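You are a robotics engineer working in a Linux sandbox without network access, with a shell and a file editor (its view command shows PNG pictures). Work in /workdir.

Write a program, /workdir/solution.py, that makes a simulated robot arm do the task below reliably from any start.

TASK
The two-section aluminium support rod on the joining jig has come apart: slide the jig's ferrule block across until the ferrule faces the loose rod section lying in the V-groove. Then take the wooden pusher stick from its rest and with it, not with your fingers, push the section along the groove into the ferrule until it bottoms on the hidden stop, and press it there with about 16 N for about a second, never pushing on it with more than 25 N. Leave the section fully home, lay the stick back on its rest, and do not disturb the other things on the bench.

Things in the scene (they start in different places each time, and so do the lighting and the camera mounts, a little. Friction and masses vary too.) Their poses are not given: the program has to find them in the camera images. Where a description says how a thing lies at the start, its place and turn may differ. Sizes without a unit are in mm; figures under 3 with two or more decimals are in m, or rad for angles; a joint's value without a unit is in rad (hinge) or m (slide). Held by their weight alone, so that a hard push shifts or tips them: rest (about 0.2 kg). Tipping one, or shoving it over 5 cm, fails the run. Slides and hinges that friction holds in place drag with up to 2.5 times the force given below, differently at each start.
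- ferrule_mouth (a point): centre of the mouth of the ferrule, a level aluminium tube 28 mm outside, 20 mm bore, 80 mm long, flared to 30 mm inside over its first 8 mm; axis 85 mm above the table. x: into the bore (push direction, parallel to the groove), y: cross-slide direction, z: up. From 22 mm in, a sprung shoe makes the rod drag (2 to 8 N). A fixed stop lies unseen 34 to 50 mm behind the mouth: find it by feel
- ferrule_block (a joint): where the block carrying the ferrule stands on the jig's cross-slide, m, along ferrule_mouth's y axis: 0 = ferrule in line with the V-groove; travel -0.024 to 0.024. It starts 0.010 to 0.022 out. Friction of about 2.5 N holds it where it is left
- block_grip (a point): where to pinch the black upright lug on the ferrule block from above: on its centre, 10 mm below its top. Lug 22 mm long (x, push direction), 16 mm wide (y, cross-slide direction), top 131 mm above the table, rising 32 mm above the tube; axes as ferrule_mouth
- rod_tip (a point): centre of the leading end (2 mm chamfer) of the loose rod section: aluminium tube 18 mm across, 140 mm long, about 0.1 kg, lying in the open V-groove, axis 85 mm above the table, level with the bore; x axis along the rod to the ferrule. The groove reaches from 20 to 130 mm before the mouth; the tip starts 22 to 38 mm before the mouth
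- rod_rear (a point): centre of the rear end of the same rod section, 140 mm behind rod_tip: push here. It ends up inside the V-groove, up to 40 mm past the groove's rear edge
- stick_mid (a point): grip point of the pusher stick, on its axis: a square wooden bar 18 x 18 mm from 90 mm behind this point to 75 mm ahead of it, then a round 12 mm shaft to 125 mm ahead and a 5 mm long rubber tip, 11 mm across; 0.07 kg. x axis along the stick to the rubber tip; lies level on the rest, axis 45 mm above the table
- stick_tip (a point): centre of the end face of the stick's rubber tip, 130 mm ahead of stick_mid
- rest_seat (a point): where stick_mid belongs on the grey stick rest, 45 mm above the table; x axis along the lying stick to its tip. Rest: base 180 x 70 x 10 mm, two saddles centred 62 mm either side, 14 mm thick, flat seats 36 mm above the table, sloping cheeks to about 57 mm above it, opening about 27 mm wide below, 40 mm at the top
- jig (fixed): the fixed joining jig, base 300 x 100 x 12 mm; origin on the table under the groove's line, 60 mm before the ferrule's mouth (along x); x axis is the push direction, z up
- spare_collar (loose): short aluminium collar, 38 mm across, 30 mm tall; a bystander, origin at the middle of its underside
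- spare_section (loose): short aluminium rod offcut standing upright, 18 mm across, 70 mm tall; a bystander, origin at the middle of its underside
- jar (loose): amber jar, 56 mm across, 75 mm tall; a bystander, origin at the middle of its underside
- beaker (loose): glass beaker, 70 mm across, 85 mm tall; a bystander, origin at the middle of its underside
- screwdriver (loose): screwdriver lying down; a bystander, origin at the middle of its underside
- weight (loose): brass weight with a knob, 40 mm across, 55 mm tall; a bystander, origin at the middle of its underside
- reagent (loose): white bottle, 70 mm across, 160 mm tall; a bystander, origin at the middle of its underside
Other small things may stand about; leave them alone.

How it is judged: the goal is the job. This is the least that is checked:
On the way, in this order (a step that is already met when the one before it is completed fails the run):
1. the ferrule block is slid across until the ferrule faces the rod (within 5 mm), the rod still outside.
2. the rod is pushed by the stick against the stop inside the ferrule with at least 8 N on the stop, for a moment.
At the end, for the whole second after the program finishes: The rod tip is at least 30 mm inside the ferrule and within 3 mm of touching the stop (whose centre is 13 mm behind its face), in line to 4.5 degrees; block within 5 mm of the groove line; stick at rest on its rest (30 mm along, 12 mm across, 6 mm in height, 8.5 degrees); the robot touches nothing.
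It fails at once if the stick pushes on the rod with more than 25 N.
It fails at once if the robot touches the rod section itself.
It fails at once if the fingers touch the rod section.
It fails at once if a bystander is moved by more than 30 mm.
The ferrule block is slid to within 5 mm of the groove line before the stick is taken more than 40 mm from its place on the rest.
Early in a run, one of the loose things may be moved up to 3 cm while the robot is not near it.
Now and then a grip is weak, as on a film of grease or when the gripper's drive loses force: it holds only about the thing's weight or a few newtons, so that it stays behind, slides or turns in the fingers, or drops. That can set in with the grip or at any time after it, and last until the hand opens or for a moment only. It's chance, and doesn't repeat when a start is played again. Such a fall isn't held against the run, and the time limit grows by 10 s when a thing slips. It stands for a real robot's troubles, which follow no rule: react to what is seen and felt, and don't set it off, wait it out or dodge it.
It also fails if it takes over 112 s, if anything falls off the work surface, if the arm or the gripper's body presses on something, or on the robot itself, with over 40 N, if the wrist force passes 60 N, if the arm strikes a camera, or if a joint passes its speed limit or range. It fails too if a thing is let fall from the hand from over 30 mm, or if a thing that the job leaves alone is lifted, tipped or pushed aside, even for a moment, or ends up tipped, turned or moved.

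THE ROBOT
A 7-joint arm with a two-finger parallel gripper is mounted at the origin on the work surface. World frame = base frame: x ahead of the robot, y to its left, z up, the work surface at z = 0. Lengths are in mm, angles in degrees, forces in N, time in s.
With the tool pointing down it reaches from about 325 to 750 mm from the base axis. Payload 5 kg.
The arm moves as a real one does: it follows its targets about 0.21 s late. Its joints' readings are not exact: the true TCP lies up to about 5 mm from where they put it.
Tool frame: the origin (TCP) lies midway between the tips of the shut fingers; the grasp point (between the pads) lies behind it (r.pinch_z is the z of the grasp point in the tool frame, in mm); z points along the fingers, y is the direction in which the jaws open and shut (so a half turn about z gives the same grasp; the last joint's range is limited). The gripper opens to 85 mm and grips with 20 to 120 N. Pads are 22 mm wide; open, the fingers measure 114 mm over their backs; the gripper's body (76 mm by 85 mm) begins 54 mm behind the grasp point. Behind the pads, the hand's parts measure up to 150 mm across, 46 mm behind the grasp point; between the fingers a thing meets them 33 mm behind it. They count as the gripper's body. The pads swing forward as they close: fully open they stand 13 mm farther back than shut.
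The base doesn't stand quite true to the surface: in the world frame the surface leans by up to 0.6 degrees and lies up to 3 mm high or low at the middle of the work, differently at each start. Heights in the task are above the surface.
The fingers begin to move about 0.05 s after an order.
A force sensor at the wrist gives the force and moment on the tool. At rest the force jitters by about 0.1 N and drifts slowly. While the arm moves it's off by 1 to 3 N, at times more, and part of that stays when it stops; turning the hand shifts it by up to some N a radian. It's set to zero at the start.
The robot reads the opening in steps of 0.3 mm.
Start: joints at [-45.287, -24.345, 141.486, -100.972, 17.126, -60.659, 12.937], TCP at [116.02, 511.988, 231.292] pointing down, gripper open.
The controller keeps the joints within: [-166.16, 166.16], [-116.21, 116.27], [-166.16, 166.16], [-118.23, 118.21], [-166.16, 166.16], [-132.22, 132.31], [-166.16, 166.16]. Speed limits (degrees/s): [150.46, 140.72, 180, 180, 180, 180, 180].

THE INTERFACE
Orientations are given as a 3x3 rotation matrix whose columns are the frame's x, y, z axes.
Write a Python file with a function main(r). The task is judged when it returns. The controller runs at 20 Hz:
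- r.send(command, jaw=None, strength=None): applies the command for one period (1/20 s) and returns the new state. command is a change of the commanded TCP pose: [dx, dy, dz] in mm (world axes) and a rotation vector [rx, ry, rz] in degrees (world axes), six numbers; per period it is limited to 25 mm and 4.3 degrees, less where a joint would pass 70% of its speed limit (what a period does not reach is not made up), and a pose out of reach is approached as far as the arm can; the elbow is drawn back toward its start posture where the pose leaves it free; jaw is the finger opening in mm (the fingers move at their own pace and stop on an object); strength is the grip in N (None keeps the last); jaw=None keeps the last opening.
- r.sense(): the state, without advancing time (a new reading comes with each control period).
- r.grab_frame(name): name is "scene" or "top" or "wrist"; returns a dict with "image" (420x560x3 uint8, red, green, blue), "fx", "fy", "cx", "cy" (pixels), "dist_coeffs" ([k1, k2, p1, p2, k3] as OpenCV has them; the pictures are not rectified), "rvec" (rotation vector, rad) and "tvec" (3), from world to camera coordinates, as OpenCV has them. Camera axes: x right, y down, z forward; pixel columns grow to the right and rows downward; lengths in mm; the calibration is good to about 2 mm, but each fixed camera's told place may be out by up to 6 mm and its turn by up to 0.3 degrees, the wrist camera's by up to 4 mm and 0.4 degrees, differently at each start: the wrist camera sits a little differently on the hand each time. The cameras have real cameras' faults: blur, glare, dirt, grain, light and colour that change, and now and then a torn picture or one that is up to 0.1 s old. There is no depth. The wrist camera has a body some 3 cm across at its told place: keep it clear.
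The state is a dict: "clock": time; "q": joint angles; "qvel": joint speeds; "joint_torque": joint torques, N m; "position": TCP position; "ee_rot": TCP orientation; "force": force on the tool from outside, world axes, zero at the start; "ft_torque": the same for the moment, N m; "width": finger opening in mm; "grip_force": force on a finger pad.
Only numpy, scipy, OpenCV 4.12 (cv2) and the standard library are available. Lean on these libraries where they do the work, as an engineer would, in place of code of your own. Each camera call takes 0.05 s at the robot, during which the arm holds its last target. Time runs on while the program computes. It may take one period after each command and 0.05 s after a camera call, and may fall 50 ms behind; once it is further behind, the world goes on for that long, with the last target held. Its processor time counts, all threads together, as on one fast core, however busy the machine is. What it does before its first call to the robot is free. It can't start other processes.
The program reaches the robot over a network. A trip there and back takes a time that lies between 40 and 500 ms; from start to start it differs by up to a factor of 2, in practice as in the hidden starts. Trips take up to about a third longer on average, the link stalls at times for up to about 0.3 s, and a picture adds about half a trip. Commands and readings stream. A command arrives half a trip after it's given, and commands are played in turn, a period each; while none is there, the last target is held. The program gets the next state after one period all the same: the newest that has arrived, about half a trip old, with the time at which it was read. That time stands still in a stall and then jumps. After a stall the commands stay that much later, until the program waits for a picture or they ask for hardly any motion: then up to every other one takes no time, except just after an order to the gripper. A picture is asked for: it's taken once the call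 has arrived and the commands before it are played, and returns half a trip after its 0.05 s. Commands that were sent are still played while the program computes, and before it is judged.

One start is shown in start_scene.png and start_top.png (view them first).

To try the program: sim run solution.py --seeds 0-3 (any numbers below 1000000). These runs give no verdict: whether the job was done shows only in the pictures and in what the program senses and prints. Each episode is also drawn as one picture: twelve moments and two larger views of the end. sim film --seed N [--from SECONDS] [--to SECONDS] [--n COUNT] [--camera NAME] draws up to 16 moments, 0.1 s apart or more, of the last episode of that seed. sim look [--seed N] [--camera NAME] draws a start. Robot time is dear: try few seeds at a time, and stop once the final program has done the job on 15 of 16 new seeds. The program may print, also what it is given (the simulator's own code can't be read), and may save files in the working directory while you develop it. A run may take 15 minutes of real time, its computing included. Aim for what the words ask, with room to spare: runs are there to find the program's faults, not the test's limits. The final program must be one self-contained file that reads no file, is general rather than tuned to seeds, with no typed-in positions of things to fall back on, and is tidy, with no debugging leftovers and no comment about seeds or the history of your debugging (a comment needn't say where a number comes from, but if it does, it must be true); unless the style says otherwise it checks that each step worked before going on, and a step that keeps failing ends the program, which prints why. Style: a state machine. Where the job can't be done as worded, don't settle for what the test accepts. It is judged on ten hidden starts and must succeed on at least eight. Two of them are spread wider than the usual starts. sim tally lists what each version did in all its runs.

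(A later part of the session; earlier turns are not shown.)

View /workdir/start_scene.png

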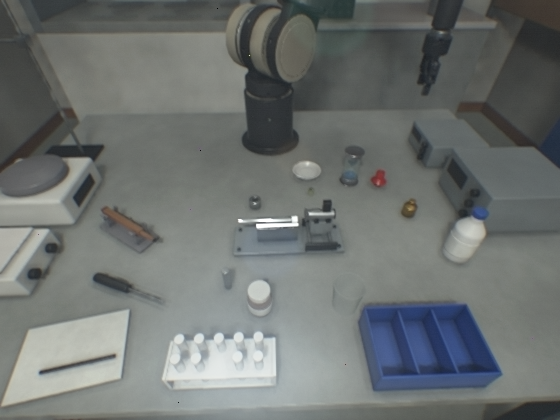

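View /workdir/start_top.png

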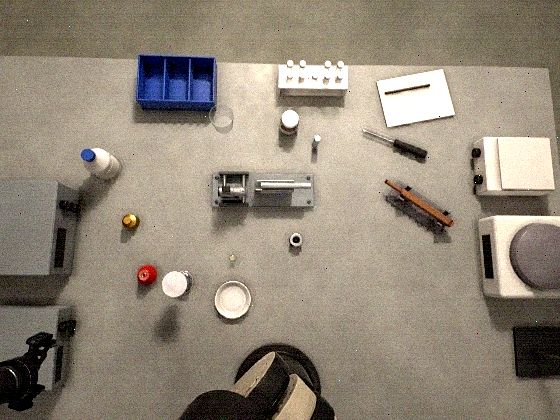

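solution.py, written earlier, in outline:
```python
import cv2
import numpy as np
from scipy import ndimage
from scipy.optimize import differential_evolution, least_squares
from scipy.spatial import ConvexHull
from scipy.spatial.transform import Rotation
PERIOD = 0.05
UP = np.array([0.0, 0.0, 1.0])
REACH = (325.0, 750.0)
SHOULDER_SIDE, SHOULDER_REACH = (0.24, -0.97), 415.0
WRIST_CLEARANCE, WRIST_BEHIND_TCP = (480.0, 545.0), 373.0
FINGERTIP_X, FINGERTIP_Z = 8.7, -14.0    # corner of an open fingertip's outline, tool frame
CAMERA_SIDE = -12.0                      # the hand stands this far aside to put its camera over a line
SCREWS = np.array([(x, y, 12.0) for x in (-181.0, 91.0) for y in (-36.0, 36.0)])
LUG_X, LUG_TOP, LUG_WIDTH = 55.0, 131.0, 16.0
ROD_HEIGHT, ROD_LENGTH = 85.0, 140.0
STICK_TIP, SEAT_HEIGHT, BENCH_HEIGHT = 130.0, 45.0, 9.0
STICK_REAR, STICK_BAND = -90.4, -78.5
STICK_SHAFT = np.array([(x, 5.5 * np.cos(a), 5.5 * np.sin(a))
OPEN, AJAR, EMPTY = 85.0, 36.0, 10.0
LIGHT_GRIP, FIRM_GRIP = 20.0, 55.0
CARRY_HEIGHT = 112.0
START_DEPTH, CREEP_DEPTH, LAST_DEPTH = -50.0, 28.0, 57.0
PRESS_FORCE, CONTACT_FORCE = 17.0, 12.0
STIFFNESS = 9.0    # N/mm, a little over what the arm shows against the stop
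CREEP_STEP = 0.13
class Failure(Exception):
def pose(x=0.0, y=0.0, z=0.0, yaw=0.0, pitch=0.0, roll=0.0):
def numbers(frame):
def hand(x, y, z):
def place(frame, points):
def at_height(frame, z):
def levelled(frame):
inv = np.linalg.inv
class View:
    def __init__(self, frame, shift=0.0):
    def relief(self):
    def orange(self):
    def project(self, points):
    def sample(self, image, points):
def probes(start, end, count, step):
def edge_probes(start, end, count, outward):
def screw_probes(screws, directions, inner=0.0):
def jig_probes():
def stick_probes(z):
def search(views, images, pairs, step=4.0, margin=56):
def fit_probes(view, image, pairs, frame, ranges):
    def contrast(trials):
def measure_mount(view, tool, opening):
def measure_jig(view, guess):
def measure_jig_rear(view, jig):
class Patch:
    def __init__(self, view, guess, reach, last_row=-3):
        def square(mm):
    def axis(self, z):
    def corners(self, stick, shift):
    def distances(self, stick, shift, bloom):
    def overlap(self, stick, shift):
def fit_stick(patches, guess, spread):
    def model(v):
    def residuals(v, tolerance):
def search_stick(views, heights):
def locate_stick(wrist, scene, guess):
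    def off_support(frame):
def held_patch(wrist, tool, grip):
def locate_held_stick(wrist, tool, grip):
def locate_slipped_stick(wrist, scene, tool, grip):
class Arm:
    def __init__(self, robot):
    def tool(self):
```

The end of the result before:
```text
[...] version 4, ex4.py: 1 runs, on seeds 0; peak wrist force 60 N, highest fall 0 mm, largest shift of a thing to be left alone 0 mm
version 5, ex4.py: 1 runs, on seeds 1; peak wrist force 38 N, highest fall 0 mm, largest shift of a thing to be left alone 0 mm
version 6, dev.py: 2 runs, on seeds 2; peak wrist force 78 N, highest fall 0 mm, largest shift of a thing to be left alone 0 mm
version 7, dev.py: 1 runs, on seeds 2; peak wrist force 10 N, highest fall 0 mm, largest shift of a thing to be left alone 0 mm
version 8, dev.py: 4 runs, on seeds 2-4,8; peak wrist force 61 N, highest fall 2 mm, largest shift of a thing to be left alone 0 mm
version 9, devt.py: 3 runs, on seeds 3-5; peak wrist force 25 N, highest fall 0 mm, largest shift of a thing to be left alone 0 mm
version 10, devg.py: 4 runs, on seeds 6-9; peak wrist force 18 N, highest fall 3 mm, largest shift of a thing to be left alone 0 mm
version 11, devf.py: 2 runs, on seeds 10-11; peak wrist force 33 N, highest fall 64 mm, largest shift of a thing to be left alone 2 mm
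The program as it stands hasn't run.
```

```bash
cd /workdir && cat > pb.py <<'E'
from solution import *
import pickle,sys
np.set_printoptions(precision=1,suppress=True,linewidth=200)
for seed in sys.argv[1:]:
    fr,st,cm,ex=pickle.load(open(f'd/run_{seed}.pkl','rb'));J=inv(ex['jig'])
    print('seed',seed)
    last=None
    for s in st:
        T=np.eye(4);T[:3,:3]=s['ee_rot'];T[:3,3]=s['position']
        tip=place(J@T@inv(hand(0,0,-13)),(130,0,0))+(140,0,-85)
        if 3<tip[0]<16 and abs(tip[1])<5 and abs(tip[2])<12 and s['clock']!=last and 14<s['width']<22 and (last is None or s['clock']-last>0.09):
            last=s['clock']
            print(round(s['clock'],2),tip,J[:3,:3]@s['force'],J[:3,:3]@s['ft_torque']*10)
E
python3 pb.py 8 11 10
```

```text
seed 8
35.3 [ 3.3 -0.   4.2] [-0.6 -0.7 -0.4] [0.1 0.6 0.4]
35.4 [ 4.5 -0.   4.2] [-0.6 -0.5 -0.6] [0.2 0.6 0.2]
35.5 [ 5.8 -0.   4.2] [-0.6 -0.7 -0.6] [0.3 0.8 0.4]
35.59 [6.9 0.  4.2] [-0.7 -0.7 -0.7] [0.2 0.5 0.3]
35.68 [ 8.2 -0.   4.2] [-0.7 -0.6 -1. ] [0.2 0.8 0.4]
35.77 [ 9.1 -0.   4.2] [-9.4 -0.9 -0.5] [-0.2 16.8  0.3]
35.9 [ 9.6 -0.   4.1] [-17.1  -1.3  -0.2] [-0.8 30.3  0.1]
35.99 [10.  -0.   4.1] [-24.1  -1.5   0.1] [-1.2 43.1 -0.3]
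36.08 [12.  -0.2  4.2] [-1.3 -0.6 -0.2] [0.9 1.6 0.9]
36.2 [14.7 -0.2  4.3] [-0.3 -0.6 -0.7] [-0.1  1.   0.3]
36.39 [15.6  0.1  4.3] [-0.1 -0.6 -1. ] [ 0.1 -0.3  0.1]
36.5 [12.2 -0.4  4.8] [ 0.2 -0.6 -1.2] [-0.2 -0.2  0.1]
36.6 [ 5.1 -0.5  5.1] [-0.4 -1.  -0.7] [-0.1 -0.1  0.1]
62.71 [ 3.1 -0.   6.2] [-0.1 -0.9 -0.9] [ 0.1 -0.   0.1]
62.81 [ 4.3 -0.   6.2] [-0.5 -0.7 -1. ] [ 0.1 -0.   0.2]
62.9 [ 5.5 -0.   6.2] [-0.7 -0.6 -1.1] [-0.  -0.1  0.1]
63.0 [ 6.9 -0.1  6.2] [-0.6 -0.6 -0.6] [-0.   0.2  0. ]
63.1 [ 8.2 -0.1  6.2] [-0.2 -0.7 -0.5] [-0.1  0.2  0.1]
63.2 [ 9.6 -0.1  6.2] [-0.3 -0.9 -0.5] [-0.   0.2  0.2]
63.3 [11.  -0.1  6.2] [-0.4 -0.8 -0.3] [-0.   0.   0.2]
63.39 [12.3 -0.1  6.2] [-0.4 -0.8 -0.5] [0.  0.3 0.2]
63.51 [13.9 -0.1  6.2] [-0.5 -1.3 -0.7] [-0.1  0.3  0.3]
63.66 [15.9 -0.1  6.2] [-0.7 -0.9 -1. ] [-0.1  0.2  0.1]
77.23 [14.8 -0.3  6.4] [-0.5 -0.8 -0.9] [-0.   0.3  0.2]
77.33 [ 6.1 -0.1  6. ] [-0.7 -0.5 -1. ] [-0.2  0.4  0.1]
seed 11
49.13 [3.2 0.  4.3] [-0.2 -0.5 -0.3] [-2.1  0.4 -0.2]
49.27 [4.9 0.1 4.3] [-1.1 -0.4 -0. ] [-2.1  1.5  0.4]
49.38 [6.1 0.2 4.3] [-1.2 -0.3 -0.4] [-2.2  1.8  0.3]
49.48 [7.3 0.3 4.2] [-2.7 -0.1  0.3] [-1.2  3.8  1.7]
49.58 [8.8 0.2 4.2] [-1.   0.1 -0.3] [-1.9  1.1  0.6]
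49.67 [9.6 0.2 4.1] [-16.3  -0.4  -0.2] [-2.8 28.2  6.7]
49.77 [10.2  0.3  4. ] [-26.   -0.9   0. ] [-3.4 45.1 10.8]
49.88 [10.6  0.3  3.9] [-34.3  -1.3   0.2] [-4.  59.8 14.2]
49.98 [13.4 -0.   4.3] [-0.3 -0.  -0.9] [-1.4  0.4  0.6]
50.09 [15.9  0.1  4.4] [-0.5 -0.5 -0.5] [-1.8  0.7  0.4]
50.27 [14.9  0.5  4.6] [ 0.1 -0.7 -0.4] [-2.  -0.3  0. ]
50.38 [9.9 0.9 4.8] [ 0.2 -0.3 -0.5] [-1.9 -0.1 -0.1]
77.65 [3.  0.  6.3] [-0.3 -0.2 -0.6] [-2.   0.1 -0. ]
77.75 [4.3 0.1 6.2] [-0.4 -0.6 -0.7] [-2.1  0.  -0.1]
77.85 [5.5 0.1 6.2] [-0.6 -0.1 -0.2] [-1.9  0.1  0. ]
77.97 [7.2 0.1 6.3] [ 0.  -0.6 -0.5] [-2.  0.  0.]
78.06 [8.6 0.1 6.3] [-0.5 -0.4 -0.7] [-2.   0.2 -0. ]
78.15 [9.8 0.1 6.3] [-0.5 -0.3 -0.4] [-1.9 -0.1 -0.1]
78.24 [11.1  0.1  6.3] [-0.3 -0.2 -0.6] [-2.1  0.   0. ]
78.35 [12.7  0.1  6.3] [-0.3 -0.2 -0.3] [-2. -0. -0.]
78.48 [14.5  0.1  6.3] [-0.  -0.1 -0.4] [-2.1  0.  -0.2]
seed 10
```

```bash
cd /workdir && cat mont.py rec.py; python3 - <<'E'
import pickle,numpy as np
from solution import *
np.set_printoptions(precision=1,suppress=True,linewidth=200)
for seed in (8,11):
    fr,st,cm,ex=pickle.load(open(f'd/run_{seed}.pkl','rb'));J=inv(ex['jig'])
    last=-1
    for s in st:
        if 6<s['clock']<20 and s['clock']-last>0.3:
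            last=s['clock'];print(round(last,1),place(J,s['position']),J[:3,:3]@s['force'],round(s['width'],1))
E
sim film --help
```

```text
import pickle,sys,numpy as np,cv2
fr,st,cm,ex=pickle.load(open(f'd/run_{sys.argv[1]}.pkl','rb'))
ims=[]
for i,(n,f,s) in enumerate(fr):
    if len(sys.argv)>2 and not eval(sys.argv[2]): continue
    im=f['image'][...,::-1].copy();cv2.putText(im,f"{i} {s['clock']:.1f}",(5,15),0,.5,(0,255,255));ims.append(im)
while len(ims)%4: ims.append(0*ims[0])
cv2.imwrite('m.png',np.vstack([np.hstack(ims[i:i+4]) for i in range(0,len(ims),4)]))
import pickle,glob,os
class Rec:
    def __init__(s,r): s.r=r;s.pinch_z=r.pinch_z;s.states=[];s.frames=[];s.cmds=[]
    def sense(s): return s.r.sense()
    def send(s,c,jaw=None,strength=None):
        st=s.r.send(c,jaw=jaw,strength=strength);s.states.append(st);s.cmds.append((c,jaw,strength));return st
    def grab_frame(s,n):
        f=s.r.grab_frame(n);s.frames.append((n,f,s.r.sense()));return f
    def save(s,extra=None):
        name='d/run_%d.pkl'%int(open('/workdir/seed').read());pickle.dump((s.frames,s.states,s.cmds,extra),open(name,'wb'))
6.0 [  9.5  -4.1 212.9] [-0.9 -0.8 -0.3] 85.5
6.3 [ -0.2  -6.7 212.3] [ 0.4 -1.  -0.1] 85.5
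7.8 [ -1.4  -7.2 212.4] [-0.1 -0.8 -0. ] 85.5
8.2 [ -1.3  -7.1 212.4] [-0.3 -0.7 -0.1] 84.9
8.5 [  6.4  -6.4 202.6] [-0.1 -0.1  0.4] 84.9
8.8 [ 31.2  -2.3 169.7] [ 0.1 -0.9 -0.7] 84.9
9.2 [ 53.    1.  141.2] [-0.  -0.5 -0.4] 84.9
9.5 [ 57.4   1.1 137. ] [ 0.5 -0.3 -0.1] 84.9
9.8 [ 57.9   1.3 136.4] [ 0.1 -0.8  0. ] 84.9
10.2 [ 57.6   1.3 136.1] [-0.  -0.6 -0.1] 84.9
10.5 [ 57.7   1.3 136. ] [ 0.1 -0.6 -0. ] 84.9
10.8 [ 58.4   1.4 125.9] [-0.  -1.   0.1] 84.9
11.2 [ 57.3   1.3 113.4] [ 0.2 -0.7 -0.1] 84.9
11.6 [ 57.7   1.2 113.5] [ 0.  -0.7 -0.3] 84.9
11.9 [ 57.6   1.3 113.1] [-0.  -0.8 -0.2] 65.8
12.2 [ 57.7   1.6 113.1] [-0.8  5.5  4.5] 52.9
12.6 [ 57.7   1.6 113.1] [-0.3  2.1  3.4] 38.6
12.9 [ 57.6   1.6 113.1] [-0.4  5.4  4.7] 24.9
13.2 [ 57.6   1.5 113.1] [1.6 1.8 8.4] 15.4
13.5 [ 57.6   1.5 113.1] [1.2 2.8 7.6] 15.4
13.8 [ 57.6   1.5 113.1] [0.9 3.5 8.1] 15.4
14.1 [ 57.3   1.4 113. ] [ 0.1 -0.8 -0.2] 36.0
14.4 [ 57.4   1.4 113. ] [-0.1 -1.  -0.4] 36.0
14.8 [ 56.4   1.8 125. ] [-0.  -0.9 -1.2] 36.0
15.1 [ 59.5   0.5 166. ] [-0.  -0.6  0.2] 36.0
15.4 [ 57.5   1.3 185.4] [ 0.3 -0.6 -0.5] 62.6
15.8 [ 41.6  -1.3 187. ] [-0.5 -1.2 -0.3] 84.9
16.1 [ -1.3  -6.8 187.3] [ 0.9  0.4 -0.6] 84.9
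16.4 [-69.4  -9.2 187.3] [ 0.8 -0.5 -0.8] 84.9
16.8 [-157.3   -0.2  187.4] [ 1.  -0.1  0.8] 84.9
17.1 [-238.3   21.3  187.4] [1.9 0.4 1.8] 84.9
17.4 [-321.3   59.2  187.4] [0.7 0.5 0.3] 84.9
17.8 [-383.8  101.6  187.5] [ 1.3 -0.5  0.2] 84.9
18.1 [-411.7  126.   187.3] [ 1.8  0.3 -0.1] 84.9
18.4 [-430.7  144.9  187.3] [1.3 0.5 0.1] 84.9
18.8 [-432.3  146.8  187.3] [ 1.8  0.4 -0.1] 84.9
19.4 [-432.9  147.4  187.3] [ 1.8  0.6 -0.1] 84.9
19.7 [-433.1  147.4  187.3] [2.3 0.5 0.1] 71.8
6.0 [217.4 135.2 352.9] [-1.2 -0.6 -1. ] 85.5
6.3 [217.9  83.7 318.9] [-1.  -1.  -0.9] 85.5
6.7 [217.8  60.3 302.6] [0.3 0.3 0. ] 85.5
7.0 [192.7  46.4 290.9] [ 0.1 -0.8  0.4] 85.5
7.3 [128.9  22.1 266.4] [-0.3  0.4 -0.6] 85.5
7.7 [ 52.    2.3 238.5] [-0.1  0.4  1.2] 85.5
8.0 [ -0.2  -5.  220.2] [-0.9 -0.1 -0.1] 85.5
8.3 [ -2.6  -3.4 216.9] [-0.4 -0.3  0.2] 85.5
8.7 [ -3.7  -3.6 216.6] [-0.2  0.1  0. ] 85.5
10.0 [ -4.1  -3.8 216.6] [-0.1  0.2  0.2] 85.5
10.3 [ -4.1  -3.8 216.6] [-0.2  0.1  0.3] 84.9
10.7 [  0.7  -4.4 209.7] [-0.5  0.   0.9] 84.9
11.0 [ 27.8   0.1 175.8] [-0.1  0.4 -0.1] 84.9
11.4 [ 53.5   3.7 142.7] [0.2 0.  0.2] 84.9
11.7 [ 57.    2.2 137.2] [-0.2 -0.2  0.1] 84.9
12.0 [ 57.7   2.2 136.8] [-0.  -0.2  0.5] 84.9
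12.3 [ 58.1   2.4 136.3] [-0.2 -0.1  0.3] 84.9
12.6 [ 58.1   2.4 136.2] [-0.3 -0.1  0.4] 84.9
13.0 [ 58.1   1.9 129. ] [-0.1 -0.1  0.3] 84.9
13.3 [ 58.5   3.5 114. ] [-0.3  0.3  0.2] 84.9
13.6 [ 58.    2.3 113.6] [-0.2  0.3  0. ] 84.9
13.9 [ 58.1   2.4 113.5] [-0.2  0.   0. ] 84.9
14.2 [ 58.1   2.4 113.4] [-0.1  0.1  0. ] 62.3
14.6 [ 58.1   2.5 113.3] [-0.2  0.1  0.2] 49.5
14.9 [ 58.2   2.7 113.2] [-0.5 10.4  8.1] 35.5
15.2 [ 58.2   2.7 113.2] [-0.2  5.   3.4] 22.9
15.6 [ 58.2   2.7 113.2] [-1.6  0.3 15.6] 15.4
15.9 [ 58.2   2.7 113.2] [-1.5  0.4 15.5] 15.4
16.2 [ 58.1   2.7 113.1] [-0.1  0.1  0.3] 22.6
16.6 [ 58.    2.6 113.1] [-0.1  0.   0.4] 36.0
16.9 [ 58.3   3.6 114.2] [ 0.2 -0.   0.2] 36.0
17.2 [ 58.1   1.5 153.6] [-0.6  0.  -0. ] 36.0
17.6 [ 57.6   1.3 189.3] [ 0.  -0.5  0.6] 52.9
17.9 [ 52.1  -2.3 191. ] [-0.   0.3  1.2] 84.9
18.3 [ 22.9 -23.1 191.6] [ 0.7 -0.  -0.5] 84.9
18.6 [-19.  -48.3 191.6] [ 0.2 -0.1  0.5] 84.9
18.9 [-78.4 -75.6 191.6] [ 0.8 -0.8  1.4] 84.9
19.2 [-153.7  -98.6  191.6] [0.8 0.8 1.4] 84.9
19.5 [-238.9 -111.5  191.6] [0.1 1.3 0.1] 84.9
19.8 [-335.9 -110.8  191.5] [ 0.2 -0.9 -0.6] 84.9
usage: sim film [-h] [--seed SEED] [--from START] [--to STOP] [--n N]
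                [--camera CAMERA]

options:
  -h, --help       show this help message and exit
  --seed SEED
  --from START
  --to STOP
  --n N
  --camera CAMERA
```

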